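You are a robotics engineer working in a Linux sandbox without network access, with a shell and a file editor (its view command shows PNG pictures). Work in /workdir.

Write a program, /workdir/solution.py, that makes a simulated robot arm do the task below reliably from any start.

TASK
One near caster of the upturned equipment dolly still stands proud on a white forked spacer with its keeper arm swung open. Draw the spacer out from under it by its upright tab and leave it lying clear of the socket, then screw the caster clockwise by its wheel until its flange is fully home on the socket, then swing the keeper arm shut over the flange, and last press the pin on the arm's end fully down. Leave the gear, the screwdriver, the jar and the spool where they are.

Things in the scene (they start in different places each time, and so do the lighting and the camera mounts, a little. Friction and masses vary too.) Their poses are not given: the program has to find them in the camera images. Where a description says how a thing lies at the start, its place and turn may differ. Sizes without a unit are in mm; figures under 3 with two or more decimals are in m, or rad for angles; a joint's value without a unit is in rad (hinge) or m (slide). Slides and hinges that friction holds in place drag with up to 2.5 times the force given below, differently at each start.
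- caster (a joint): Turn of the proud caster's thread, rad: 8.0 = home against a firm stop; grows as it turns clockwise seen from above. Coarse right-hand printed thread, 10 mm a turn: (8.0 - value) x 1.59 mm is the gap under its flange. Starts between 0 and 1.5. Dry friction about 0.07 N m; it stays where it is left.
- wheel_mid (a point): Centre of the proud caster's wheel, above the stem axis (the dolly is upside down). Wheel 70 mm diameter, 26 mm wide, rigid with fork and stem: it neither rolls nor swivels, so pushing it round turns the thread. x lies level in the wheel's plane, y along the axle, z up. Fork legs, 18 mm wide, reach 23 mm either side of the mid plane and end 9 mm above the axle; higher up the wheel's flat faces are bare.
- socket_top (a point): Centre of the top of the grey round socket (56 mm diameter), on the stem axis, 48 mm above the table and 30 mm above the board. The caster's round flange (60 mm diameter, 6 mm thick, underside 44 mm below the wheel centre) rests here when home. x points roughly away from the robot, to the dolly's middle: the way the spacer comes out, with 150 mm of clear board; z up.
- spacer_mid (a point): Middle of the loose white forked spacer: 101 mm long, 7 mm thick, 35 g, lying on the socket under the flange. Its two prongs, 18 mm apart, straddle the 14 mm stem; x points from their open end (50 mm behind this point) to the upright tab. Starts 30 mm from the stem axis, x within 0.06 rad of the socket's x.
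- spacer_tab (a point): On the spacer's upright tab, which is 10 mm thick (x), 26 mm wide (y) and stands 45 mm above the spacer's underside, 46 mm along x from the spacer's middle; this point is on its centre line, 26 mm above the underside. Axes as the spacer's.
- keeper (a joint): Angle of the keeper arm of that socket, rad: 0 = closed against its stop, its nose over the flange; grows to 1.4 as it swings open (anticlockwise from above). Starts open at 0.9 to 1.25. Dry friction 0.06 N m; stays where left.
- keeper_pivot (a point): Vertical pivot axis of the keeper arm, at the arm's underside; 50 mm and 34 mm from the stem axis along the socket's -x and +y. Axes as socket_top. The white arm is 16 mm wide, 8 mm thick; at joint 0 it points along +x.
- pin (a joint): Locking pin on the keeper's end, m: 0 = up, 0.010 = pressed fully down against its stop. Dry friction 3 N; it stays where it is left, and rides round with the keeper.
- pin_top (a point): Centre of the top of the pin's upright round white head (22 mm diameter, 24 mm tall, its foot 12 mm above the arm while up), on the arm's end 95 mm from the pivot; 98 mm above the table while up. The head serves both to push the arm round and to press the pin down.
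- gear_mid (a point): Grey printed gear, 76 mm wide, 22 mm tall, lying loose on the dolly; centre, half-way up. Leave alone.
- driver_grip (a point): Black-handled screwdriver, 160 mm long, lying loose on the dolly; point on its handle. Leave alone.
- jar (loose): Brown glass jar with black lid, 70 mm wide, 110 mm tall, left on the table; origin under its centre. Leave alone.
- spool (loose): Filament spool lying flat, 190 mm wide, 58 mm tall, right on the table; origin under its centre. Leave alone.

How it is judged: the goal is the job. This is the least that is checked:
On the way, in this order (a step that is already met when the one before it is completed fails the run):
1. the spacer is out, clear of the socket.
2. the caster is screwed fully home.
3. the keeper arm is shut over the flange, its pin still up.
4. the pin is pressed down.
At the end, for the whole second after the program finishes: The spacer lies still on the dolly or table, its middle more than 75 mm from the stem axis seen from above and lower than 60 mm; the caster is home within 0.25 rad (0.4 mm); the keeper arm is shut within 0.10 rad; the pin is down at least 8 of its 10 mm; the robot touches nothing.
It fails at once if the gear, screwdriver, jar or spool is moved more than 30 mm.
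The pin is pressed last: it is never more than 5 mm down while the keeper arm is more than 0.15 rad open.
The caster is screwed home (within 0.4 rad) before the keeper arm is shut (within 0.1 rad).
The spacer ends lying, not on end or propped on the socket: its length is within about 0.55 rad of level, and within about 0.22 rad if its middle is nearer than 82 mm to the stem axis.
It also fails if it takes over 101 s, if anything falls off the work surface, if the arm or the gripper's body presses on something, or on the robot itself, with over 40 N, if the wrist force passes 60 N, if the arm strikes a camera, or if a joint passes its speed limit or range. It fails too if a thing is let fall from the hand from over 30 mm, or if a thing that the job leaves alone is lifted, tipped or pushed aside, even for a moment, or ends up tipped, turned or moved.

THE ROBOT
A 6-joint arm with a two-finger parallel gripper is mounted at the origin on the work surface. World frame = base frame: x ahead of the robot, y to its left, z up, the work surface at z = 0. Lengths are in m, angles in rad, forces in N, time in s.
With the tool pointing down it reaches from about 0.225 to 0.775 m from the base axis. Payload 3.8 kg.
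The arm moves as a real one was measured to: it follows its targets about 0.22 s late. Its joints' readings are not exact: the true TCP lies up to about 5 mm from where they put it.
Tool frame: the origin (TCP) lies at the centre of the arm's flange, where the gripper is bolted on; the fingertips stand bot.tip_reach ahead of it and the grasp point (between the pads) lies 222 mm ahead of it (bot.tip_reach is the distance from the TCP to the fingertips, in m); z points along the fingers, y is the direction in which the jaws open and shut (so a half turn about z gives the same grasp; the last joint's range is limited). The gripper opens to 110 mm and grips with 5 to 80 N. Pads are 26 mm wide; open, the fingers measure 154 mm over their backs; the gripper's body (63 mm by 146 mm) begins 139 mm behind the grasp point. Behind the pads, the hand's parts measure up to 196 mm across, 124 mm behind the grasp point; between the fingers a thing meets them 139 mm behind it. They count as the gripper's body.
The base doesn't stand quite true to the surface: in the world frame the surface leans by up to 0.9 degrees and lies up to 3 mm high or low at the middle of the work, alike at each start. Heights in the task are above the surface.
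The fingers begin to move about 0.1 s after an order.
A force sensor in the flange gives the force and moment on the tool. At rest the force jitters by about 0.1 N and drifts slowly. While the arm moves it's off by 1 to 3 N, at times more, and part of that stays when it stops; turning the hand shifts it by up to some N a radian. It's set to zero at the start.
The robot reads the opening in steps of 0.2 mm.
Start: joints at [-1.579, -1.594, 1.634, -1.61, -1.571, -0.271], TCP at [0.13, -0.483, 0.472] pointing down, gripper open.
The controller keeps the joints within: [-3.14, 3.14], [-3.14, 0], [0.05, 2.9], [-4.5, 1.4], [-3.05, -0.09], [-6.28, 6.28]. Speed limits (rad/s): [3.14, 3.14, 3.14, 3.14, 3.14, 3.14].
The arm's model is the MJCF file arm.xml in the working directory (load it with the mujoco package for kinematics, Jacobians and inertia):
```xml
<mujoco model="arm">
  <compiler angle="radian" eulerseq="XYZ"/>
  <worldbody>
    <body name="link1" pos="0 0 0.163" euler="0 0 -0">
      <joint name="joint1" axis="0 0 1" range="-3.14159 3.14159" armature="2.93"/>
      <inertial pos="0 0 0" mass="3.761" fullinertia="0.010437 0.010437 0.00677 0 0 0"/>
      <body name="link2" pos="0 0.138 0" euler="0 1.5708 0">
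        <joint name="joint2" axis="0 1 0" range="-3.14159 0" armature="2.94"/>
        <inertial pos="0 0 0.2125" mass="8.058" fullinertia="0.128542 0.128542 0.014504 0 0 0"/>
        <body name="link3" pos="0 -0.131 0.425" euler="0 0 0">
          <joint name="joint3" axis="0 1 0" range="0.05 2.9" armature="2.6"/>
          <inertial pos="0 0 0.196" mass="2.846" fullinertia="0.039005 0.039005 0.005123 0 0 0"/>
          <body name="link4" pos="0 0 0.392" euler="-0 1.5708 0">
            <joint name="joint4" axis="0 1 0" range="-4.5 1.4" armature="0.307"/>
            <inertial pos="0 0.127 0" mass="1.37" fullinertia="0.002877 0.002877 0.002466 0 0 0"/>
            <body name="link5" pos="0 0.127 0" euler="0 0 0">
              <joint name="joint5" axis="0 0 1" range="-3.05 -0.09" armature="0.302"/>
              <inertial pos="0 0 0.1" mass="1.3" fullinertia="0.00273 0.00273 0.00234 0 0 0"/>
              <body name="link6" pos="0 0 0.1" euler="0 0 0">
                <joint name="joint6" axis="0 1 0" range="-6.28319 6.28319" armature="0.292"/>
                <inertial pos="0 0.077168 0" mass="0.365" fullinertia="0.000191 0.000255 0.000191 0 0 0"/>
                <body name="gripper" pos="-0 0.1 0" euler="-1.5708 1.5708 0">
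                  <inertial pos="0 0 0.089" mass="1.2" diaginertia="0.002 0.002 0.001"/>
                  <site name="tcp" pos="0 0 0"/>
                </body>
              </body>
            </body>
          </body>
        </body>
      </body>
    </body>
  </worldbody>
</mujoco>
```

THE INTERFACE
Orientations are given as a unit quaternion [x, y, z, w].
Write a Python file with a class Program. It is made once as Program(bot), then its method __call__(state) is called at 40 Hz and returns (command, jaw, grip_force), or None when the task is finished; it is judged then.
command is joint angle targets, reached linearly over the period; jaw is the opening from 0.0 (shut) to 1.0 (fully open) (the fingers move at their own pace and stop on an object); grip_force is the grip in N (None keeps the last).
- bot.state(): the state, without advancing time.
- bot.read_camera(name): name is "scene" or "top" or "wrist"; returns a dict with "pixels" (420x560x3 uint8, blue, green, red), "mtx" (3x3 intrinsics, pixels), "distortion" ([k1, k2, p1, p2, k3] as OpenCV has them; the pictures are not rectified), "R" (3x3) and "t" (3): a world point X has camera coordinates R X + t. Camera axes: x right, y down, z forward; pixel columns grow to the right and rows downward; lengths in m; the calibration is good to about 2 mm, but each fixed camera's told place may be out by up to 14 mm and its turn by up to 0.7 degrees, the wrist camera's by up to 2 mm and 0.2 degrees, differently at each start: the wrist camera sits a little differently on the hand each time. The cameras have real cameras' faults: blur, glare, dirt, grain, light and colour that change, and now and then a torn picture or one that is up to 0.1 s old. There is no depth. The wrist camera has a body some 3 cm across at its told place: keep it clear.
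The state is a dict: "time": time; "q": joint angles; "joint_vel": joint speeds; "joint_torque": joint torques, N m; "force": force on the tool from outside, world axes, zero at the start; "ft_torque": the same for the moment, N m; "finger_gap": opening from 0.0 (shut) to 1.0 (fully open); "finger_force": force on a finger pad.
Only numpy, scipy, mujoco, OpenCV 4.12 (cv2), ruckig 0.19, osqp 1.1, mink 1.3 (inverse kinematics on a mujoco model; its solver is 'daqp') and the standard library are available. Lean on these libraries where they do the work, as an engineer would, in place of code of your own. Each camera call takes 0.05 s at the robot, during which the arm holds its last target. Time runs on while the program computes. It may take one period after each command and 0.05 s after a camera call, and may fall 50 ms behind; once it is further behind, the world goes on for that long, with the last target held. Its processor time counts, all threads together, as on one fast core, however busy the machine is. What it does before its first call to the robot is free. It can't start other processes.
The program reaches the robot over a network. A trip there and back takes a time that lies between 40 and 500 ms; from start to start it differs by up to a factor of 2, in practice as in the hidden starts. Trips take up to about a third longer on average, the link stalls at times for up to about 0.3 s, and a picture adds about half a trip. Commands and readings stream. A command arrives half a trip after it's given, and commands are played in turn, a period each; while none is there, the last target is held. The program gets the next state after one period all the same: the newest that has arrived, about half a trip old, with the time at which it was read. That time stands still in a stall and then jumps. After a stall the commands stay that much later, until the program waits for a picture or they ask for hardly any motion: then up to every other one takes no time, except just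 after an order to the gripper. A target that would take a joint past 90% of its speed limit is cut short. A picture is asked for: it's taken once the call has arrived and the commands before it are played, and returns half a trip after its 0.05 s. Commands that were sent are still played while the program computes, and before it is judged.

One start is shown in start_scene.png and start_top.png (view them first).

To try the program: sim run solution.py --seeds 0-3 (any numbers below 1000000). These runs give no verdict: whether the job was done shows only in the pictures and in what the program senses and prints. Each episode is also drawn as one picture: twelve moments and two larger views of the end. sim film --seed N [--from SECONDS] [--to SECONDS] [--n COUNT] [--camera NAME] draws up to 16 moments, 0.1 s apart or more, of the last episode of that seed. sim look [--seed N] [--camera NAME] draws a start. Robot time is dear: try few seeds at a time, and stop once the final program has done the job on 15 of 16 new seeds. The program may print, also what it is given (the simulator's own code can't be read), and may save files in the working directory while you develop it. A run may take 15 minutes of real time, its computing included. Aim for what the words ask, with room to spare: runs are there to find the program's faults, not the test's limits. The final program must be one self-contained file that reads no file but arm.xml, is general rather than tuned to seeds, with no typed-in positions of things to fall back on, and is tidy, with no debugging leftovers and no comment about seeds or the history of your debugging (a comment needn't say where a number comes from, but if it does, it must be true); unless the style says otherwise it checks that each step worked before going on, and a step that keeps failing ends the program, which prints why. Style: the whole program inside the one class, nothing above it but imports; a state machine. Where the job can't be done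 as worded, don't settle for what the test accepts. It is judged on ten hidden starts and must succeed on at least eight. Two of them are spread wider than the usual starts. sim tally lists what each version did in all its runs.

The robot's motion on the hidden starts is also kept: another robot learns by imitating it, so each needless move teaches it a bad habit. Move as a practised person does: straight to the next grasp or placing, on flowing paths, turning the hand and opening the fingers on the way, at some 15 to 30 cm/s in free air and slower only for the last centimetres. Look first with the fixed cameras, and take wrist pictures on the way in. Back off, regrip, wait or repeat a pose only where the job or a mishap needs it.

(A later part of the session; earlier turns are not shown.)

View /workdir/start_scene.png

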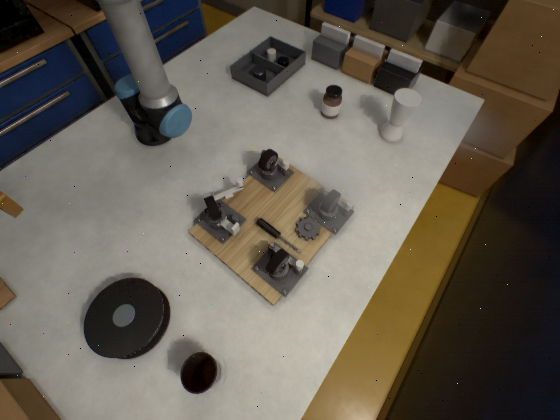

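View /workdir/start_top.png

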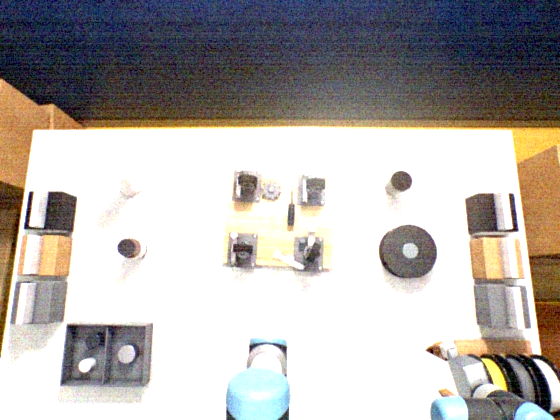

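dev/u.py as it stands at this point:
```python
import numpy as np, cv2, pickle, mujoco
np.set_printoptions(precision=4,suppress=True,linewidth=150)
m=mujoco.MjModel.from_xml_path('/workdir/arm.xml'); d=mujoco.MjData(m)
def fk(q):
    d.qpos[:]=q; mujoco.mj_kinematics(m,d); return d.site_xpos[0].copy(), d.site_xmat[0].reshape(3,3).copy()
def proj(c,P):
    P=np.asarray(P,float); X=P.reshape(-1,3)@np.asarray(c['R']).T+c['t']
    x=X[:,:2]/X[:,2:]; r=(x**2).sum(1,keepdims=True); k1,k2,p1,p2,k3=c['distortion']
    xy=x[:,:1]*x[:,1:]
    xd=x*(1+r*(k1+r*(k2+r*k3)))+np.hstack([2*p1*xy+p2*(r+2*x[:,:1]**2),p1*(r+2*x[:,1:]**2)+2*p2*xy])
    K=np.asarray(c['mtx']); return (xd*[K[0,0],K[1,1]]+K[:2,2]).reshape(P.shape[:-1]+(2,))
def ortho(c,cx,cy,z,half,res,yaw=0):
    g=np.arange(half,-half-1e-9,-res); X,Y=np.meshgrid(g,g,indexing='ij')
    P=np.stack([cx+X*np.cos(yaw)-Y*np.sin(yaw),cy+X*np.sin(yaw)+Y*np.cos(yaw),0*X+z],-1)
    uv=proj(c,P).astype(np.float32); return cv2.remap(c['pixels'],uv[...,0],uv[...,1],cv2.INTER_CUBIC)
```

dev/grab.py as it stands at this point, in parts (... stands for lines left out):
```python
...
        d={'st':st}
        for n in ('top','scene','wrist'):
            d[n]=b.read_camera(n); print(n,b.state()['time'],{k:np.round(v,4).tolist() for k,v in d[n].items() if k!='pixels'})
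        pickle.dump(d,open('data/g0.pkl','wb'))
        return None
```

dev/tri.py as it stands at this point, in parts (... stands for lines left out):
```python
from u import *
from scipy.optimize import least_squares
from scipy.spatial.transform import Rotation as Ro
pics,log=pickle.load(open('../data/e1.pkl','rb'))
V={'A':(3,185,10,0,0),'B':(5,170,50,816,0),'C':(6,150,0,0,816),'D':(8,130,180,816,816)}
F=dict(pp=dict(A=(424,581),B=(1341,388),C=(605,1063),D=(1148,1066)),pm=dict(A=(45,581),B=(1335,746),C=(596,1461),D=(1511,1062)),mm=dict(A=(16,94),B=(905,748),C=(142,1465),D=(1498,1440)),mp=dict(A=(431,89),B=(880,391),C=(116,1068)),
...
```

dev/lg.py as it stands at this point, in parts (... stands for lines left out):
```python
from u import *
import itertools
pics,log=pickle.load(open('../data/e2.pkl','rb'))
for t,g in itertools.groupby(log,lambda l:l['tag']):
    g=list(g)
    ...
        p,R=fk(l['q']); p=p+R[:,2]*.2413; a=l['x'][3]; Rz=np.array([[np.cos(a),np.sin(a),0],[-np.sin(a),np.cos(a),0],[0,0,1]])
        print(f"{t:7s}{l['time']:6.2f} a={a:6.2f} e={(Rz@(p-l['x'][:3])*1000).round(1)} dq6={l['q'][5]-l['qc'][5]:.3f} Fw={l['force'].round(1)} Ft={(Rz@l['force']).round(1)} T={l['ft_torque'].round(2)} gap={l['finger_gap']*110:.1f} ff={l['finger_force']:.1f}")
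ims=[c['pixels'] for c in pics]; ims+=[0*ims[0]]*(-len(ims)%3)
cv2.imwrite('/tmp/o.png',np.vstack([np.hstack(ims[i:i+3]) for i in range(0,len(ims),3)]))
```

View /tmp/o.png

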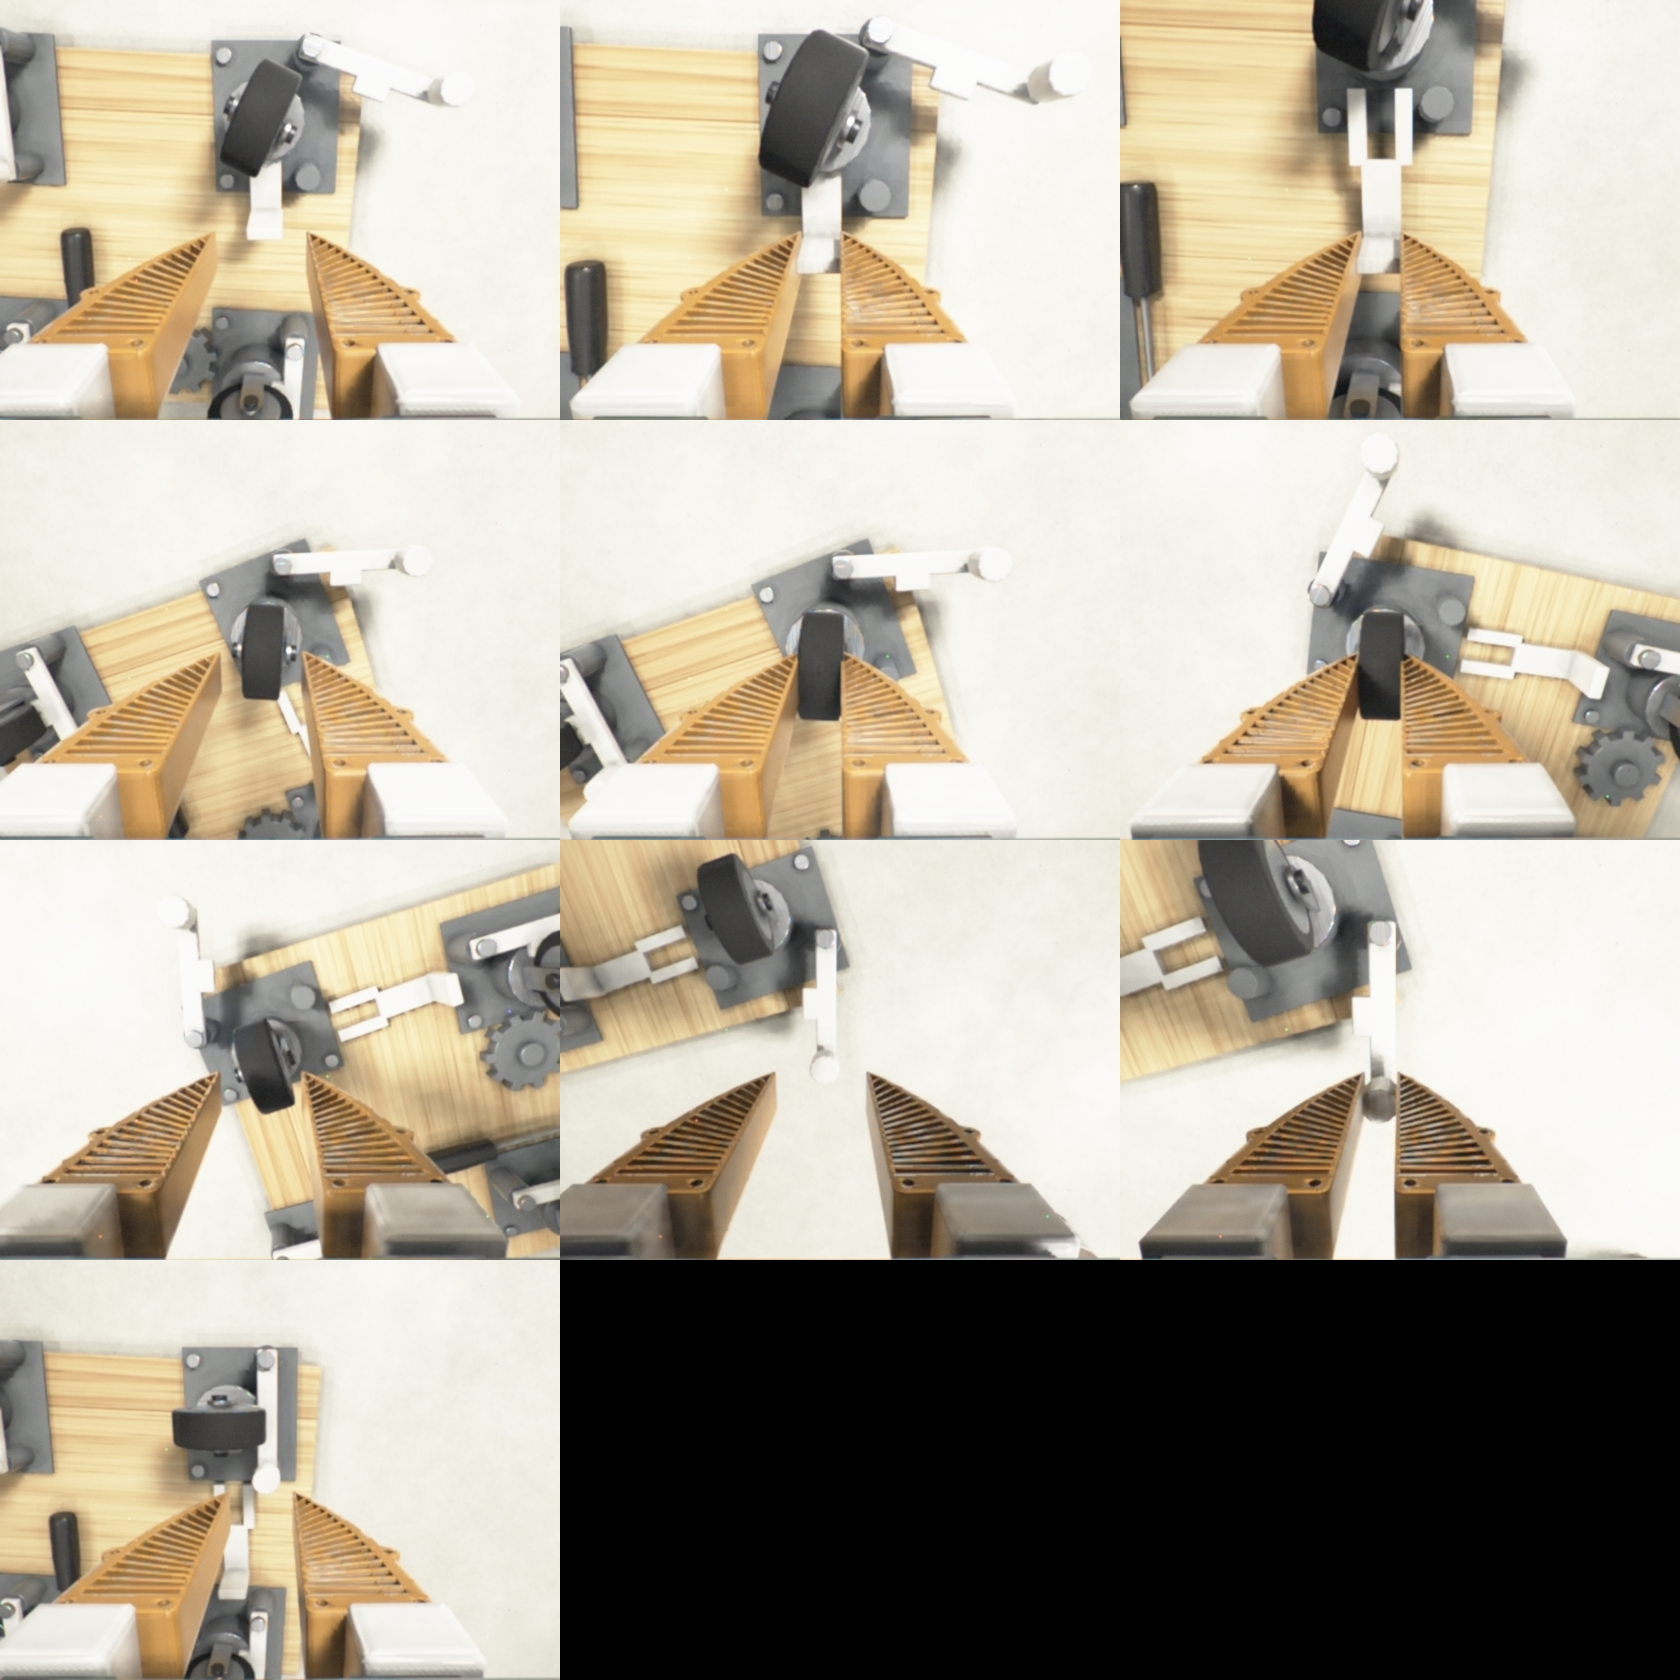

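```bash
cd /workdir; cat > solution.py <<'E'
import cv2
import mink
import mujoco
import numpy as np
from ruckig import InputParameter, OutputParameter, Ruckig, Trajectory
from scipy.optimize import least_squares
from scipy.spatial.transform import Rotation


class Program:
    """Draws the spacer, screws the caster home, shuts the keeper and presses its pin.

    A state machine. Each state is a generator that yields once a control period and returns
    the name of the next state. A failed check raises Mishap: the hand backs off, looks again
    and repeats the step, and a step that keeps failing ends the program.

    A hand pose is [x, y, z, yaw, pitch] of the point between the fingertips. The socket frame
    has the socket's axes and its origin on the stem axis at table height. Units: m, rad, N, s.
    """

    class Mishap(Exception):
        """A step did not do what it should."""

    PERIOD = 0.025
    TRIES = 3

    # The robot.
    JAW_SPAN = 0.110
    ARM_LAG = 0.22
    WRIST_RANGE = 6.15                              # usable part of the last joint's range
    FREE_AIR = (0.30, 0.8, 4.0)                     # speed, acceleration, jerk
    NEAR_PARTS = (0.15, 0.5, 2.5)
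    GENTLE = (0.03, 0.15, 1.0)
    TURNING = (2.2, 5.0, 25.0)
    STIFFNESS = np.array([7e3, 7e3, 25e3])          # of a grasp, beyond the joint readings, N/m
    FORCE_LIMIT = 30.0

    # The dolly, as heights above the table and places in the socket frame.
    BOARD_TOP = 0.018
    PLATE_TOP = 0.022
    SOCKET_TOP = 0.048
    AXLE_HOME = 0.092
    PIN_TOP = 0.098
    CLEAR_HEIGHT = 0.155                            # fingertips pass over every caster
    STEM_SPACING = 0.240
    THREAD = 0.010 / (2 * np.pi)                    # per rad
    HOME = 8.0
    WHEEL_PHASE = HOME - 2.5 * np.pi                # wheel's yaw at turn 0: at home it is crosswise
    PIVOT = np.array([-0.050, 0.034, 0.0])
    KEEPER_LENGTH = 0.095
    PIN_TRAVEL = 0.010
    TAB_GRIP = np.array([0.046, 0.0, 0.020])        # fingertips, from the spacer's underside middle
    SPACER_REST = 0.117                             # its middle, between this plate and the next

    # What is estimated about the proud caster: the socket frame and its lean, the thread's turn,
    # the keeper's angle, the spacer's yaw and slide, and how far bright areas bleed (pixels).
    X, Y, Z, YAW, ROLL, PITCH, TURN, KEEPER, SKEW, SLIDE, BLEED = range(11)
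    SPREAD = np.array([0.05, 0.05, 0.003, 0.2, 0.01, 0.01, 0.5, 0.2, 0.04, 0.002, 0.5])
    COLOURS = {"table": (205, 205, 205), "wood": (110, 165, 205), "plate": (85, 82, 80),
               "grey": (110, 108, 105), "steel": (140, 138, 135), "white": (235, 235, 235),
               "rubber": (35, 35, 35)}

    def __init__(self, bot):
        self.bot = bot
        cv2.setNumThreads(1)
        model = mujoco.MjModel.from_xml_path("arm.xml")
        self.commanded = mink.Configuration(model)
        self.measured = mink.Configuration(model)
        self.ik_task = mink.FrameTask("tcp", "site", position_cost=1.0, orientation_cost=0.5)
        self.ik_limits = [mink.ConfigurationLimit(model)]

        self.goal = None                    # commanded hand pose
        self.opening = self.JAW_SPAN
        self.grip = 20.0
        self.sensor_offset = 0j             # level force offset that turns with the hand
        self.force_zero = np.zeros(3)
        self.torque_zero = 0.0
        self.caster = None                  # estimate of the proud caster
        self.other_caster = None            # where the other near caster is

        self.states = {"survey": self.survey, "approach": self.approach, "look": self.look,
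                       "spacer": self.draw_spacer, "screw": self.screw_home,
                       "keeper": self.shut_keeper, "pin": self.press_pin,
                       "leave": self.leave, "back off": self.back_off}
        self.job = "spacer"                 # first step of the job that is still to do
        self.failures = dict.fromkeys(self.states, 0)
        self.enter("survey")

    # ---------------------------------------------------------------- state machine

    def __call__(self, state):
        self.sense(state)
        while self.state != "end":
            try:
                next(self.running)
                return self.joint_targets(), self.opening / self.JAW_SPAN, self.grip
            except StopIteration as finished:
                self.enter(finished.value)
            except self.Mishap as mishap:
                self.enter(self.after_mishap(mishap))
        return None

    def enter(self, name):
        self.state = name
        self.running = self.states[name]() if name != "end" else None

    def after_mishap(self, mishap):
        self.failures[self.state] += 1
        if self.failures[self.state] >= self.TRIES:
            print(f"Giving up: '{self.state}' failed {self.TRIES} times: {mishap}.")
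            return "end"
        print(f"'{self.state}' failed at {self.now['time']:.1f} s: {mishap}. Trying again.")
        return self.state if self.state in ("survey", "look") else "back off"

    # ---------------------------------------------------------------- states

    def survey(self):
        """Find the dolly with the fixed cameras and tell which near caster is the proud one."""
        pictures = [self.bot.read_camera(name) for name in ("top", "scene")]
        self.caster, self.other_caster = self.find_casters(pictures)
        yield
        return "approach"

    def approach(self):
        """Come over the tab, which puts the wrist camera over the caster."""
        self.opening = 0.080
        yaw = self.caster[self.YAW] + 2 * np.pi
        above_tab = self.to_world([0.078, 0.0, self.CLEAR_HEIGHT])
        yield from self.glide([(np.r_[above_tab, yaw, 0.0], self.FREE_AIR, 0.0)], guarded=False)
        return "look"

    def look(self):
        """Measure the caster, keeper and spacer in a wrist picture."""
        yield from self.hold(self.ARM_LAG + 0.1)
        picture = self.bot.read_camera("wrist")
        with_spacer = self.job == "spacer"
        estimate, likeness = self.place_roughly(picture, self.caster, with_spacer)
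        if with_spacer and self.compare(picture, self.as_finished(estimate), False)[0] > likeness:
            self.caster, self.other_caster = self.other_caster, self.caster
            yield from self.approach()
            raise self.Mishap("this caster is not the proud one")
        estimate, found = self.fit_edges(picture, estimate, with_spacer)
        if min(found.values()) < 0.45:
            raise self.Mishap(f"the {min(found, key=found.get)} is not seen clearly")
        self.caster = estimate
        yield
        self.learn_sensor_offset()
        return self.job

    def draw_spacer(self):
        """Pinch the tab, slide the fork off the stem, level it and lay it on the board."""
        turn, origin = self.spacer_frame(self.caster)
        tilt = self.spacer_tilt(self.caster)
        yaw = self.caster[self.YAW] + self.caster[self.SKEW] + 2 * np.pi
        grasp = np.r_[self.to_world(origin + turn @ self.TAB_GRIP), yaw, tilt]
        self.opening = 0.050
        yield from self.glide([(grasp, self.NEAR_PARTS, 0.0)])
        yield from self.close_on("tab", 0.026, 15.0)

        # Half the tilt keeps the prongs off both the flange above and the socket's rim below.
        heading = Rotation.from_euler("ZY", [yaw, tilt / 2]).apply([1.0, 0.0, 0.0])
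        rest = Rotation.from_euler("z", self.caster[self.SKEW]).apply(
            self.TAB_GRIP + [self.SPACER_REST, 0.0, self.BOARD_TOP])
        laid = np.r_[self.to_world(rest), yaw, 0.0]
        drawn = grasp + np.r_[heading, 0.0, 0.0] * np.linalg.norm((laid - grasp)[:2])
        drawn[:2] = laid[:2]
        yield from self.glide([(drawn, self.NEAR_PARTS, 0.0),
                               (laid + [0, 0, 0.001, 0, 0], self.NEAR_PARTS, 0.3)])
        yield from self.drive(
            path=lambda s: laid + [0, 0, 0.001 - s, 0, 0],
            progress=lambda: laid[2] + 0.001 - self.hand[2],
            stopped=lambda: self.load()[2] > 3.0 and self.hand[2] < laid[2] + 0.006,
            expected=0.0015, most=0.008, lead=0.0012, limits=self.GENTLE, stop="the board")
        if not self.holds(0.026):
            raise self.Mishap("the spacer slipped out of the fingers")
        self.job = "screw"
        yield from self.release(0.050)
        return "screw"

    def screw_home(self):
        """Take the wheel by its bare faces and turn it, in one sweep, until it meets its stop."""
        start = self.caster[self.TURN]
        to_go = self.HOME - start
        point = self.to_world([0.0, 0.0, self.AXLE_HOME + to_go * self.THREAD + 0.015])
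        yaw = self.wrist_yaw(point, self.caster[self.YAW] + self.WHEEL_PHASE - start, to_go + 0.5)
        self.opening = 0.060
        yield from self.hop(np.r_[point, yaw, 0.0], self.CLEAR_HEIGHT, 0.6)
        yield from self.close_on("wheel", 0.026, 30.0)

        # The force-free place of the hand is the stem axis plus an offset that turns with the
        # wheel. Both are fitted as it turns (as complex numbers), so the link's delay is harmless.
        normal, moment = 20.0 * np.eye(2, dtype=complex), np.zeros(2, complex)
        axis, offset, rise = 0j, 0j, 0.0

        def path(turned):
            nonlocal axis, offset, rise
            free = self.hand[:3] + self.load() / self.STIFFNESS - point
            row = np.array([1.0, np.exp(1j * self.hand[3])])
            normal[:] += np.outer(row.conj(), row)
            moment[:] += row.conj() * complex(*free[:2])
            axis, offset = np.linalg.solve(normal, moment)
            rise += 0.05 * (free[2] + (yaw - self.hand[3]) * self.THREAD - rise)
            self.caster[self.TURN] = min(start + yaw - self.hand[3], self.HOME)
            level = axis + offset * np.exp(1j * (yaw - turned))
            shift = np.clip([level.real, level.imag, rise], -0.006, 0.006)
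            return np.r_[point + shift - [0.0, 0.0, turned * self.THREAD], yaw - turned, 0.0]

        turned = yield from self.drive(
            path=path, progress=lambda: yaw - self.hand[3],
            stopped=lambda: self.now["ft_torque"][2] - self.torque_zero > 0.55,
            expected=to_go + 0.07, most=to_go + 0.5, lead=0.07, limits=self.TURNING,
            stop="the thread's stop")
        if turned < to_go - 0.2 or not self.holds(0.026):
            raise self.Mishap(f"the caster stuck {to_go - turned:.2f} rad short of home")
        self.caster[:2] += [axis.real, axis.imag]
        self.job = "keeper"
        yield from self.release(0.056)
        return "keeper"

    def shut_keeper(self):
        """Cage the pin's head between the pads, so that it stays up, and swing it to the stop."""
        start = self.caster[self.KEEPER]
        pivot = self.to_world(self.PIVOT + [0.0, 0.0, self.PIN_TOP])

        def head(angle):
            reach = self.KEEPER_LENGTH * np.array([np.cos(angle), np.sin(angle), 0.0])
            return self.to_world(self.PIVOT + reach + [0.0, 0.0, self.PIN_TOP - 0.017])

        def angle_now():
            away = complex(*(self.hand[:2] - pivot[:2]))
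            return np.angle(away * np.exp(-1j * self.caster[self.YAW]))

        def resistance():
            across = self.caster[self.YAW] + angle_now() + np.pi / 2
            return self.load()[:2] @ [np.cos(across), np.sin(across)]

        # The jaws stand a little askew to the swing, which spares the wrist's range.
        yaw = self.wrist_yaw(head(0.0), self.caster[self.YAW] + start + 0.25, start + 0.1)
        self.opening = 0.056
        yield from self.hop(np.r_[head(start), yaw, 0.0], self.AXLE_HOME + 0.047, 0.45)
        self.opening, self.grip = 0.022, 5.0
        yield from self.hold(0.15)
        self.zero_force()
        swung = yield from self.drive(
            path=lambda s: np.r_[head(start - s), yaw - s, 0.0],
            progress=lambda: start - angle_now(),
            stopped=lambda: resistance() > (5.5 if angle_now() < 0.08 else 15.0),
            expected=start + 0.03, most=start + 0.1, lead=0.02,
            limits=np.divide(self.NEAR_PARTS, self.KEEPER_LENGTH), stop="the keeper's stop")
        self.caster[self.KEEPER] = max(start - swung, 0.0)
        if start - swung > 0.05:
            raise self.Mishap(f"the keeper stuck {start - swung:.2f} rad open")
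        return "pin"

    def press_pin(self):
        """Squeeze the head where it stands and press it down to its stop."""
        top = self.goal.copy()
        top[:2] = self.hand[:2] + 1.5 * self.load()[:2] / self.STIFFNESS[:2]
        self.opening, self.grip = 0.0, 35.0
        yield from self.glide([(top, self.GENTLE, 0.0)])
        pressed = yield from self.drive(
            path=lambda s: top - [0, 0, s, 0, 0], progress=lambda: top[2] - self.hand[2],
            stopped=lambda: self.load()[2] > 12.0, expected=self.PIN_TRAVEL + 0.0015,
            most=self.PIN_TRAVEL + 0.007, lead=0.0017, limits=self.GENTLE, stop="the pin's stop")
        if not self.holds(0.022):
            raise self.Mishap("the pin's head is not between the fingers")
        if pressed < self.PIN_TRAVEL - 0.002:
            raise self.Mishap(f"the pin stuck after {1000 * pressed:.1f} mm")
        yield from self.release(0.036)
        return "leave"

    def leave(self):
        yield from self.rise()
        print("Done: spacer out, caster home, keeper shut, pin down.")
        return "end"

    def back_off(self):
        self.goal = self.hand.copy()
        yield from self.release(min(self.gap() + 0.020, self.JAW_SPAN))
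        yield from self.rise()
        return "approach"

    # ---------------------------------------------------------------- sensing

    def sense(self, state):
        self.now = state
        q = np.asarray(state["q"])
        self.measured.update(q)
        tool = self.measured.get_transform_frame_to_world("tcp", "site")
        axes = tool.rotation().as_matrix()
        yaw, pitch, _ = Rotation.from_matrix(axes).as_euler("ZYX")
        yaw += 2 * np.pi * np.round((q[0] - q[5] + np.pi - yaw) / (2 * np.pi))
        self.hand = np.r_[tool.translation() + self.bot.tip_reach * axes[:, 2], yaw, pitch]
        if self.goal is None:
            self.goal, self.start_yaw = self.hand.copy(), yaw
            self.commanded.update(q)

    def gap(self):
        return self.now["finger_gap"] * self.JAW_SPAN

    def holds(self, width):
        return self.now["finger_force"] > 3.0 and abs(self.gap() - width) < 0.006

    def offset_swing(self):
        return np.exp(1j * self.hand[3]) - np.exp(1j * self.start_yaw)

    def learn_sensor_offset(self):
        """The force sensor was zeroed with the hand turned otherwise: at rest, that shows."""
        self.sensor_offset = complex(*self.now["force"][:2]) / self.offset_swing()
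        self.zero_force()

    def load(self):
        """Force on the hand from outside."""
        offset = self.sensor_offset * self.offset_swing()
        return self.now["force"] - np.array([offset.real, offset.imag, 0.0]) - self.force_zero

    def zero_force(self):
        self.force_zero = self.force_zero + self.load()
        self.torque_zero = self.now["ft_torque"][2]

    def check_force(self):
        force = np.linalg.norm(self.load())
        if force > self.FORCE_LIMIT:
            raise self.Mishap(f"the hand met {force:.0f} N")

    # ---------------------------------------------------------------- motion

    def joint_targets(self):
        axes = Rotation.from_euler("ZYX", [*self.goal[3:], np.pi]).as_matrix()
        self.ik_task.set_target(mink.SE3.from_rotation_and_translation(
            mink.SO3.from_matrix(axes), self.goal[:3] - self.bot.tip_reach * axes[:, 2]))
        for _ in range(2):
            velocity = mink.solve_ik(self.commanded, [self.ik_task], self.PERIOD, "daqp",
                                     damping=1e-6, limits=self.ik_limits)
            self.commanded.integrate_inplace(velocity, self.PERIOD)
        return self.commanded.q.copy()

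    def wrist_yaw(self, point, yaw, sweep):
        """Of the like grasps half a turn apart, the nearest that can go on clockwise by sweep."""
        yaws = yaw + np.pi * np.arange(-4, 5)
        slew = np.arctan2(point[1], point[0]) - np.arctan2(self.goal[1], self.goal[0])
        wrist = self.commanded.q[5] + slew + self.goal[3] - yaws
        yaws = yaws[(wrist > -self.WRIST_RANGE) & (wrist + sweep < self.WRIST_RANGE)]
        return yaws[np.argmin(abs(yaws - self.goal[3]))]

    @staticmethod
    def profile(distance, limits):
        request = InputParameter(1)
        request.current_position, request.target_position = [0.0], [distance]
        request.max_velocity, request.max_acceleration, request.max_jerk = ([v] for v in limits)
        return request

    def hold(self, seconds):
        for _ in range(round(seconds / self.PERIOD)):
            yield

    def glide(self, legs, guarded=True):
        """Move along straight legs (pose, limits, overlap). Each sets off its overlap, in
        seconds, before the last one ends, which rounds the corner between them."""
        start = previous = self.goal.copy()
        timed, end = [], 0.0
        for pose, limits, overlap in legs:
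            step, previous = pose - previous, pose
            length = max(np.linalg.norm(step[:3]), 0.25 * abs(step[4]), 1e-4)
            rates = np.minimum(np.divide(limits, length),
                               np.divide(self.TURNING, max(abs(step[3]), 1e-4)))
            law = Trajectory(1)
            Ruckig(1).calculate(self.profile(1.0, rates), law)
            begin = max(end - overlap, 0.0)
            end = max(end, begin + law.duration)
            timed.append((step, law, begin))
        for t in np.arange(self.PERIOD, end + self.PERIOD, self.PERIOD):
            if guarded:
                self.check_force()
            self.goal = start + sum(step * law.at_time(np.clip(t - begin, 0, law.duration))[0][0]
                                    for step, law, begin in timed)
            yield

    def hop(self, pose, height, overlap):
        """Arch over to a pose, crossing at the given height above the table."""
        up, over = self.goal.copy(), pose.copy()
        up[2] = over[2] = self.to_world([0.0, 0.0, height])[2]
        yield from self.glide([(up, self.FREE_AIR, 0.0), (over, self.FREE_AIR, overlap),
                               (pose, self.NEAR_PARTS, 0.45)])

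    def rise(self):
        up = self.goal.copy()
        up[2] = max(up[2], self.to_world([0.0, 0.0, self.CLEAR_HEIGHT])[2])
        yield from self.glide([(up, self.FREE_AIR, 0.0)], guarded=False)

    def drive(self, path, progress, stopped, expected, most, lead, limits, stop):
        """Run along path(s) to where a stop is expected, and on until it is felt. Past that
        place the command stays within lead of the hand, which bounds the force whatever the
        delay. Returns how far the hand got."""
        planner, request, result = Ruckig(1, self.PERIOD), self.profile(0.0, limits), OutputParameter(1)
        deadline = self.now["time"] + expected / limits[0] + 8.0
        while not stopped():
            self.check_force()
            if progress() > most - lead / 4 or self.now["time"] > deadline:
                raise self.Mishap(f"{stop} was not felt")
            request.target_position = [float(np.clip(progress() + lead, expected, most))]
            planner.update(request, result)
            result.pass_to_input(request)
            self.goal = path(result.new_position[0])
            yield
        return progress()

    def close_on(self, name, width, force):
        """Close the fingers as the arm arrives, and check that they hold the thing."""
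        yield from self.hold(0.1)
        self.opening, self.grip = 0.0, force
        deadline = self.now["time"] + 2.5
        while not self.holds(width):
            if self.now["time"] > deadline:
                raise self.Mishap(f"the fingers closed to {1000 * self.gap():.0f} mm, not on the {name}")
            self.check_force()
            if self.now["finger_force"] < 0.5 and self.gap() > width + 0.010:
                self.zero_force()
            yield

    def release(self, opening):
        """Open the fingers. They answer sooner than the arm, so the next move can follow at once."""
        self.opening = opening
        yield from self.hold(0.15)

    # ---------------------------------------------------------------- model of the caster

    def socket_axes(self, p):
        return Rotation.from_euler("XYZ", p[[self.ROLL, self.PITCH, self.YAW]]).as_matrix()

    def to_world(self, point):
        return self.caster[:3] + self.socket_axes(self.caster) @ point

    def spacer_tilt(self, p):
        """The tab's weight tips the spacer over the socket's rim until its prongs meet the flange."""
        return ((self.HOME - p[self.TURN]) * self.THREAD - 0.007) / 0.0465

    def spacer_frame(self, p):
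        """Axes and underside middle of the spacer, in the socket frame."""
        turn = Rotation.from_euler("ZY", [p[self.SKEW], self.spacer_tilt(p)]).as_matrix()
        rim = np.array([0.0265 * np.cos(p[self.SKEW]), 0.0265 * np.sin(p[self.SKEW]), self.SOCKET_TOP])
        return turn, rim + turn @ [0.0035 + p[self.SLIDE], 0.0, 0.0]

    def as_finished(self, p):
        finished = p.copy()
        finished[[self.TURN, self.KEEPER]] = self.HOME, 0.0
        return finished

    @staticmethod
    def box(xs, ys, zs):
        return np.array([(x, y, z) for x in xs for y in ys for z in zs]) / 1000

    @staticmethod
    def drum(x, y, radius, zs, sides=16):
        angles = np.tile(np.arange(sides) * 2 * np.pi / sides, 2)
        return np.column_stack([x + radius * np.cos(angles), y + radius * np.sin(angles),
                                np.repeat(zs, sides)]) / 1000

    def solids(self, p, with_spacer):
        """Convex solids (part, colour, corners in the world), lowest first; sizes are in mm.
        The outlines of those with a part's name are the ones that are fitted."""
        box, drum = self.box, self.drum
        spin, swing = Rotation.from_euler(
            "z", [[self.WHEEL_PHASE - p[self.TURN]], [p[self.KEEPER]]]).as_matrix()
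        fixed = np.eye(3), np.zeros(3)
        wheel = spin, [0.0, 0.0, self.AXLE_HOME + (self.HOME - p[self.TURN]) * self.THREAD]
        keeper = swing, self.PIVOT
        spacer = self.spacer_frame(p) if with_spacer else None
        table = [
            (None, "wood", fixed, box((-52, 200), (-75, 75), (18,))),
            ("plate", "plate", fixed, box((-62, 62), (-44, 60), (18, 22))),
            (None, "steel", fixed, drum(52, -34, 6, (22, 26))),
            (None, "steel", fixed, drum(-52, -34, 6, (22, 26))),
            (None, "grey", fixed, drum(45, 34, 10, (22, 52))),
            (None, "plate", fixed, drum(0, 0, 28, (22, 48))),
            (None, "plate", fixed, drum(-50, 34, 10, (22, 54))),
            ("spacer", "white", spacer, box((-4, 51), (-13, 13), (0, 7))),
            (None, "steel", wheel, drum(0, 0, 30, (-44, -38))),
            ("keeper", "white", keeper, box((38, 62), (-19, 0), (54, 60))),
            ("keeper", "white", keeper, box((-8, 100), (-8, 8), (54, 62))),
            (None, "steel", fixed, drum(-50, 34, 7, (62, 68))),
            ("spacer", "white", spacer, box((41, 51), (-13, 13), (0, 45))),
            ("keeper", "white", keeper, drum(95, 0, 11, (74, 98))),
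            (None, "plate", wheel, box((-9, 9), (-23, 23), (-38, 9))),
            ("wheel", "rubber", wheel, drum(0, 0, 35, (-13, 13), 32)[:, [0, 2, 1]]),
        ]
        axes = self.socket_axes(p)
        return [(part, colour, (corners @ frame[0].T + frame[1]) @ axes.T + p[:3])
                for part, colour, frame, corners in table if frame is not None]

    # ---------------------------------------------------------------- vision

    @staticmethod
    def project(picture, points):
        seen = points @ picture["R"].T + picture["t"]
        u, v = np.moveaxis(seen[..., :2] / seen[..., 2:], -1, 0)
        k1, k2, p1, p2, k3 = picture["distortion"]
        r2 = u * u + v * v
        radial = 1 + r2 * (k1 + r2 * (k2 + r2 * k3))
        bent = np.stack([u * radial + 2 * p1 * u * v + p2 * (r2 + 2 * u * u),
                         v * radial + 2 * p2 * u * v + p1 * (r2 + 2 * v * v)], axis=-1)
        return bent * np.diag(picture["mtx"])[:2] + picture["mtx"][:2, 2]

    @staticmethod
    def sample(image, pixels):
        return cv2.remap(image, pixels.astype(np.float32), None, cv2.INTER_LINEAR,
                         borderMode=cv2.BORDER_REPLICATE)

    @staticmethod
    def fill(canvas, corners, value, line=cv2.LINE_8):
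        cv2.fillConvexPoly(canvas, cv2.convexHull(np.int32(np.round(16 * corners))), value, line, 4)

    def find_dolly(self, pictures):
        """Middle and yaw of the dolly: four dark plates on a wooden board, sought on plan views."""
        cell, half = 0.008, 30
        xs, ys = np.arange(0.05, 1.1, cell), np.arange(-0.7, 0.7, cell)
        grid = np.stack(np.meshgrid(xs, ys, [self.PLATE_TOP], indexing="ij"), axis=-1)[:, :, 0]
        plans = []
        for picture in pictures:
            smooth = cv2.GaussianBlur(picture["pixels"], (0, 0), 1.2).astype(np.float32) + 10
            plan = self.sample(smooth, self.project(picture, grid))
            plans.append((-np.log(plan[..., 2]), (plan[..., 2] - plan[..., 0]) / plan.sum(axis=-1)))
        near = np.arange(-half, half + 1) * cell
        spots = near[:, None] + 1j * near
        best = -np.inf, None, None
        for yaw in np.arange(-0.75, 0.76, 0.05):
            local = spots * np.exp(-1j * yaw)
            x, y = local.real, local.imag
            plates = ((abs(abs(x) - self.STEM_SPACING / 2) < 0.062)
                      & (abs(abs(y - 0.008) - self.STEM_SPACING / 2) < 0.052))
            wood = (abs(x) < 0.170) & (abs(y) < 0.200) & ~plates
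            score = sum(cv2.matchTemplate(view, np.float32(shape), cv2.TM_CCOEFF_NORMED)
                        for plan in plans for view, shape in zip(plan, (plates, wood)))
            row, column = np.unravel_index(np.argmax(score), score.shape)
            if score[row, column] > best[0]:
                best = score[row, column], complex(xs[row + half], ys[column + half]), yaw
        if best[0] < 0.5 * len(pictures):
            raise self.Mishap("the dolly is not seen")
        return best[1:]

    def find_casters(self, pictures):
        """First estimates of both near casters, the one that looks proud first."""
        middle, yaw = self.find_dolly(pictures)
        casters = []
        for side in (1, -1):
            stem = middle + self.STEM_SPACING / 2 * complex(-1, side) * np.exp(1j * yaw)
            guess = np.zeros(len(self.SPREAD))
            guess[[self.X, self.Y, self.YAW, self.KEEPER]] = stem.real, stem.imag, yaw, 1.07
            proudness = 0.0
            for picture in pictures:
                proud = self.search(picture, guess, True, self.TURN, [0.15, 0.55, 0.95, 1.35])[1]
                proudness += proud - self.compare(picture, self.as_finished(guess), False)[0]
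            guess[self.TURN] = 0.75
            casters.append((proudness, guess))
        return [guess for _, guess in sorted(casters, key=lambda c: -c[0])]

    def compare(self, picture, p, with_spacer, play=0.035):
        """Draw the model and slide it over the picture by up to play. Returns the best
        likeness and the estimate moved to where that is."""
        middle = p[:3] + [0.0, 0.0, self.SOCKET_TOP]
        window = self.box((-70, 95), (-55, 85), (35,)) @ self.socket_axes(p).T + p[:3]
        window = self.project(picture, window)
        probe = self.project(picture, middle + [[0, 0, 0], [0.01, 0, 0], [0, 0.01, 0]])
        per_metre = (probe[1:] - probe[0]).T / 0.01
        zoom = 500 / np.linalg.norm(per_metre, 2)
        corner, margin = window.min(axis=0), round(500 * play)
        width, height = np.int32(zoom * np.ptp(window, axis=0))

        drawing = np.full((height, width, 3), self.COLOURS["table"], np.uint8)
        for _, colour, corners in self.solids(p, with_spacer):
            self.fill(drawing, zoom * (self.project(picture, corners) - corner), self.COLOURS[colour])
        mask = np.zeros((height, width), np.uint8)
        self.fill(mask, zoom * (window - corner), 1)
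        crop = np.column_stack([zoom * np.eye(2), margin - zoom * corner])
        view = cv2.warpAffine(picture["pixels"], crop, (width + 2 * margin, height + 2 * margin),
                              borderMode=cv2.BORDER_REPLICATE)
        drawing, view = (cv2.GaussianBlur(image[..., 0] / np.float32(255), (0, 0), 1.0)
                         + cv2.GaussianBlur(image[..., 2] / np.float32(255), (0, 0), 1.0)
                         for image in (drawing, view))
        scores = np.nan_to_num(cv2.matchTemplate(view, drawing, cv2.TM_CCOEFF_NORMED, mask=mask),
                               posinf=0.0)
        _, likeness, _, place = cv2.minMaxLoc(scores)
        moved = p.copy()
        moved[:2] += np.linalg.solve(per_metre, (np.array(place) - margin) / zoom)
        return likeness, moved

    def search(self, picture, p, with_spacer, index, values, play=0.035):
        """The estimate with the best of some values for one of its entries, and its likeness."""
        trials = np.tile(p, (len(values), 1))
        trials[:, index] = values
        likeness, best = max((self.compare(picture, trial, with_spacer, play) for trial in trials),
                             key=lambda result: result[0])
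        return best, likeness

    def place_roughly(self, picture, p, with_spacer):
        """Bring an estimate within a few pixels of a wrist picture."""
        p, likeness = self.search(picture, p, with_spacer, self.TURN,
                                  p[self.TURN] + np.linspace(-0.9, 0.9, 7), 0.05)
        for index, span, count in ((self.YAW, 0.12, 7), (self.TURN, 0.24, 7), (self.KEEPER, 0.32, 9)):
            p, likeness = self.search(picture, p, with_spacer, index,
                                      p[index] + np.linspace(-span, span, count), 0.006)
        return p, likeness

    def outline(self, picture, p, with_spacer):
        """Points on the visible outlines of the fitted parts. For each: the two corners it lies
        between, its share of the way, its outward normal, the colour step across it, its part."""
        solids = self.solids(p, with_spacer)
        pixels = [self.project(picture, corners) for _, _, corners in solids]
        height, width = picture["pixels"].shape[:2]
        owner = np.zeros((height, width), np.uint8)
        for number, corners in enumerate(pixels, 1):
            self.fill(owner, corners, number)
        first = np.cumsum([0] + [len(corners) for corners in pixels])
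        rows = []
        for number, ((part, _, _), corners) in enumerate(zip(solids, pixels), 1):
            if part:
                hull = cv2.convexHull(np.float32(corners), returnPoints=False)[:, 0]
                for a, b in zip(hull, np.roll(hull, -1)):
                    count = round(np.linalg.norm(corners[b] - corners[a]) / 3)
                    rows += [(first[number - 1] + a, first[number - 1] + b, (k + 0.5) / count, number)
                             for k in range(count)]
        a, b, share, number = np.array(rows).T
        a, b, number, share = np.int32(a), np.int32(b), np.int32(number), share[:, None]
        pixels = np.vstack(pixels)
        along = pixels[b] - pixels[a]
        points = pixels[a] + share * along
        normal = along[:, ::-1] * [1, -1] / np.linalg.norm(along, axis=1, keepdims=True)
        within = np.all((points > 8) & (points < [width - 9, height - 9]), axis=1)
        inner, outer = (owner[tuple(np.int32(np.round(
            np.where(within[:, None], points + side * normal, 0))).T[::-1])] for side in (-2, 3))
        colours = np.array([self.COLOURS["table"]] + [self.COLOURS[c] for _, c, _ in solids], float)
        step = colours[outer] - colours[number]
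        keep = within & (inner == number) & (outer < number) & step.any(axis=1)
        parts = np.array([part or "" for part, _, _ in solids])[number - 1]
        return tuple(column[keep] for column in (a, b, share, normal, step, parts))

    def fit_edges(self, picture, p, with_spacer):
        """Fit the model's outlines to the edges in a picture. Returns the estimate and, for the
        parts that must be seen, the share of their outline that lies on an edge."""
        image = cv2.GaussianBlur(cv2.medianBlur(picture["pixels"], 3).astype(np.float32), (0, 0), 0.7)
        prior = p.copy()
        prior[[self.Z, self.ROLL, self.PITCH, self.SKEW, self.SLIDE, self.BLEED]] = 0.0
        for reach in (7.0, 5.0, 3.0, 2.5):
            a, b, share, normal, step, parts = self.outline(picture, p, with_spacer)
            brighter = np.sign(step.sum(axis=1))

            def points(estimate):
                corners = np.vstack([c for _, _, c in self.solids(estimate, with_spacer)])
                pixels = self.project(picture, corners)
                bleed = (estimate[self.BLEED] * brighter)[:, None] * normal
                return pixels[a] + share * (pixels[b] - pixels[a]) - bleed

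            offsets = np.arange(-reach - 0.5, reach + 0.6, 0.25)
            start = points(p)
            across = self.sample(image, start[:, None] + offsets[:, None] * normal[:, None])
            contrast = np.linalg.norm(step, axis=1)
            slope = np.einsum("nkc,nc->nk", across[:, 4:] - across[:, :-4], step / contrast[:, None])
            slope = np.where(contrast[:, None] < 60, abs(slope), slope)
            peak = slope.argmax(axis=1)
            strength = slope.max(axis=1)
            crest = np.maximum(slope - 0.7 * strength[:, None], 0)
            crest *= abs(np.arange(slope.shape[1]) - peak[:, None]) <= 5
            shift = crest @ offsets[2:-2] / (crest.sum(axis=1) + 1e-9)
            edges = start + shift[:, None] * normal
            weight = np.clip(strength / np.percentile(strength, 60), 0, 1)
            weight *= (peak > 0) & (peak < slope.shape[1] - 1)

            def misses(estimate):
                return np.sum((points(estimate) - edges) * normal, axis=1)

            def residuals(estimate):
                miss = misses(estimate)
                softened = miss / (1 + (4 * miss / reach) ** 2) ** 0.35
                return np.r_[weight * softened, 2 * (estimate - prior) / self.SPREAD]

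            p = least_squares(residuals, p, x_scale=self.SPREAD, max_nfev=4).x
        on_edge = (abs(misses(p)) < 1.3) & (weight > 0.1)
        needed = ["plate", "wheel"] + ["spacer"] * with_spacer
        return p, {part: on_edge[parts == part].sum() / max((parts == part).sum(), 1) for part in needed}
E
cat > dev/v.py <<'E'
import sys,os,time; os.chdir('/workdir'); sys.path[:0]=['/workdir','/workdir/dev']
from u import *
from solution import Program
class B: tip_reach=0.2413
P=Program(B())
def show(p): return 'xyz '+str((p[:3]*1000).round(1))+' '+str(p[3:9].round(3))+f' slide {p[9]*1000:.1f} bleed {p[10]:.2f}'
def overlay(c,p,ws=True,z=2.5,box=(150,0,400,270)):
    x,y,w,h=box; im=cv2.resize(c['pixels'][y:y+h,x:x+w],None,fx=z,fy=z,interpolation=cv2.INTER_CUBIC)
    a,b,s,n,st,parts=P.outline(c,p,ws); px=P.project(c,np.vstack([k for _,_,k in P.solids(p,ws)])); pt=px[a]+s*(px[b]-px[a])
    for q in pt: cv2.circle(im,tuple(np.int32(((q-[x,y]+.5)*z-.5)*16)),16,(0,0,255),-1,cv2.LINE_AA,4)
    return im
if __name__=='__main__':
    D=pickle.load(open('data/g0.pkl','rb')); t=time.process_time()
    g,o=P.find_casters([D['top'],D['scene']]); print(show(g),time.process_time()-t)
    p1,_=pickle.load(open('data/e1.pkl','rb')); p2,_=pickle.load(open('data/e2.pkl','rb')); ims=[]
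    for c in [p2[0],p1[2],p1[3],p1[4],p1[6],p1[9]]:
        t=time.process_time(); p,l=P.place_roughly(c,g,True); t1=time.process_time(); print(show(p),l,P.compare(c,P.as_finished(p),False)[0])
        p,f=P.fit_edges(c,p,True); print(show(p),f,t1-t,time.process_time()-t1); ims.append(overlay(c,p,z=2))
    cv2.imwrite('/tmp/o.png',np.vstack([np.hstack(ims[i:i+2]) for i in range(0,6,2)]))
E
OMP_NUM_THREADS=1 OPENBLAS_NUM_THREADS=1 python dev/v.py
```

View /tmp/o.png

```text
xyz [506.2  30.8   0. ] [-0.5   0.    0.    0.75  1.07  0.  ] slide 0.0 bleed 0.00 0.15972310300000003
xyz [505.4  29.    0. ] [-0.42  0.    0.    0.59  1.31  0.  ] slide 0.0 bleed 0.00 0.8731687068939209 0.6302419304847717
xyz [504.3  29.    1.1] [-0.43  -0.001 -0.003  0.601  1.279  0.01 ] slide -0.1 bleed -0.47 {'plate': np.float64(0.9448275862068966), 'wheel': np.float64(0.5), 'spacer': np.float64(1.0)} 0.10097443699999997 0.11518911900000006
xyz [505.4  29.    0. ] [-0.42  0.    0.    0.61  1.31  0.  ] slide 0.0 bleed 0.00 0.8663405776023865 0.5854509472846985
xyz [504.   28.8   1.3] [-0.434  0.001 -0.002  0.595  1.253  0.013] slide -0.0 bleed -0.30 {'plate': np.float64(0.991304347826087), 'wheel': np.float64(0.6710526315789473), 'spacer': np.float64(1.0)} 0.09955374699999986 0.10818780300000008
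xyz [504.5  27.1   0. ] [-0.38  0.    0.    0.61  1.39  0.  ] slide 0.0 bleed 0.00 0.864642858505249 0.6117022037506104
xyz [504.2  28.9   0.8] [-0.428 -0.002 -0.     0.593  1.278  0.004] slide 0.1 bleed -0.48 {'plate': np.float64(0.8888888888888888), 'wheel': np.float64(0.58), 'spacer': np.float64(1.0)} 0.11267343699999999 0.11270701699999996
xyz [504.5  27.2   0. ] [-0.46  0.    0.    0.61  1.39  0.  ] slide 0.0 bleed 0.00 0.863418698310852 0.5443341732025146
xyz [504.2  29.    1.7] [-0.434  0.005 -0.004  0.595  1.256  0.016] slide -0.1 bleed -0.26 {'plate': np.float64(0.9821428571428571), 'wheel': np.float64(0.6923076923076923), 'spacer': np.float64(1.0)} 0.10875413299999992 0.11128231600000005
xyz [502.6  28.1   0. ] [-0.42  0.    0.    0.67  1.39  0.  ] slide 0.0 bleed 0.00 0.8517575860023499 0.630250871181488
xyz [501.6  27.5   1. ] [-0.429 -0.    -0.002  0.607  1.286  0.005] slide 0.2 bleed -0.51 {'plate': np.float64(0.9166666666666666), 'wheel': np.float64(0.5773195876288659), 'spacer': np.float64(1.0)} 0.11239981700000001 0.11343018699999985
xyz [504.3  31.7   0. ] [-0.42  0.    0.    0.59  1.39  0.  ] slide 0.0 bleed 0.00 0.8513849377632141 0.5929194092750549
xyz [502.9  32.    0.5] [-0.426 -0.002 -0.004  0.597  1.343  0.006] slide -0.0 bleed -0.53 {'plate': np.float64(0.8695652173913043), 'wheel': np.float64(0.5980392156862745), 'spacer': np.float64(0.967741935483871)} 0.11095591599999999 0.11494218800000011
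```

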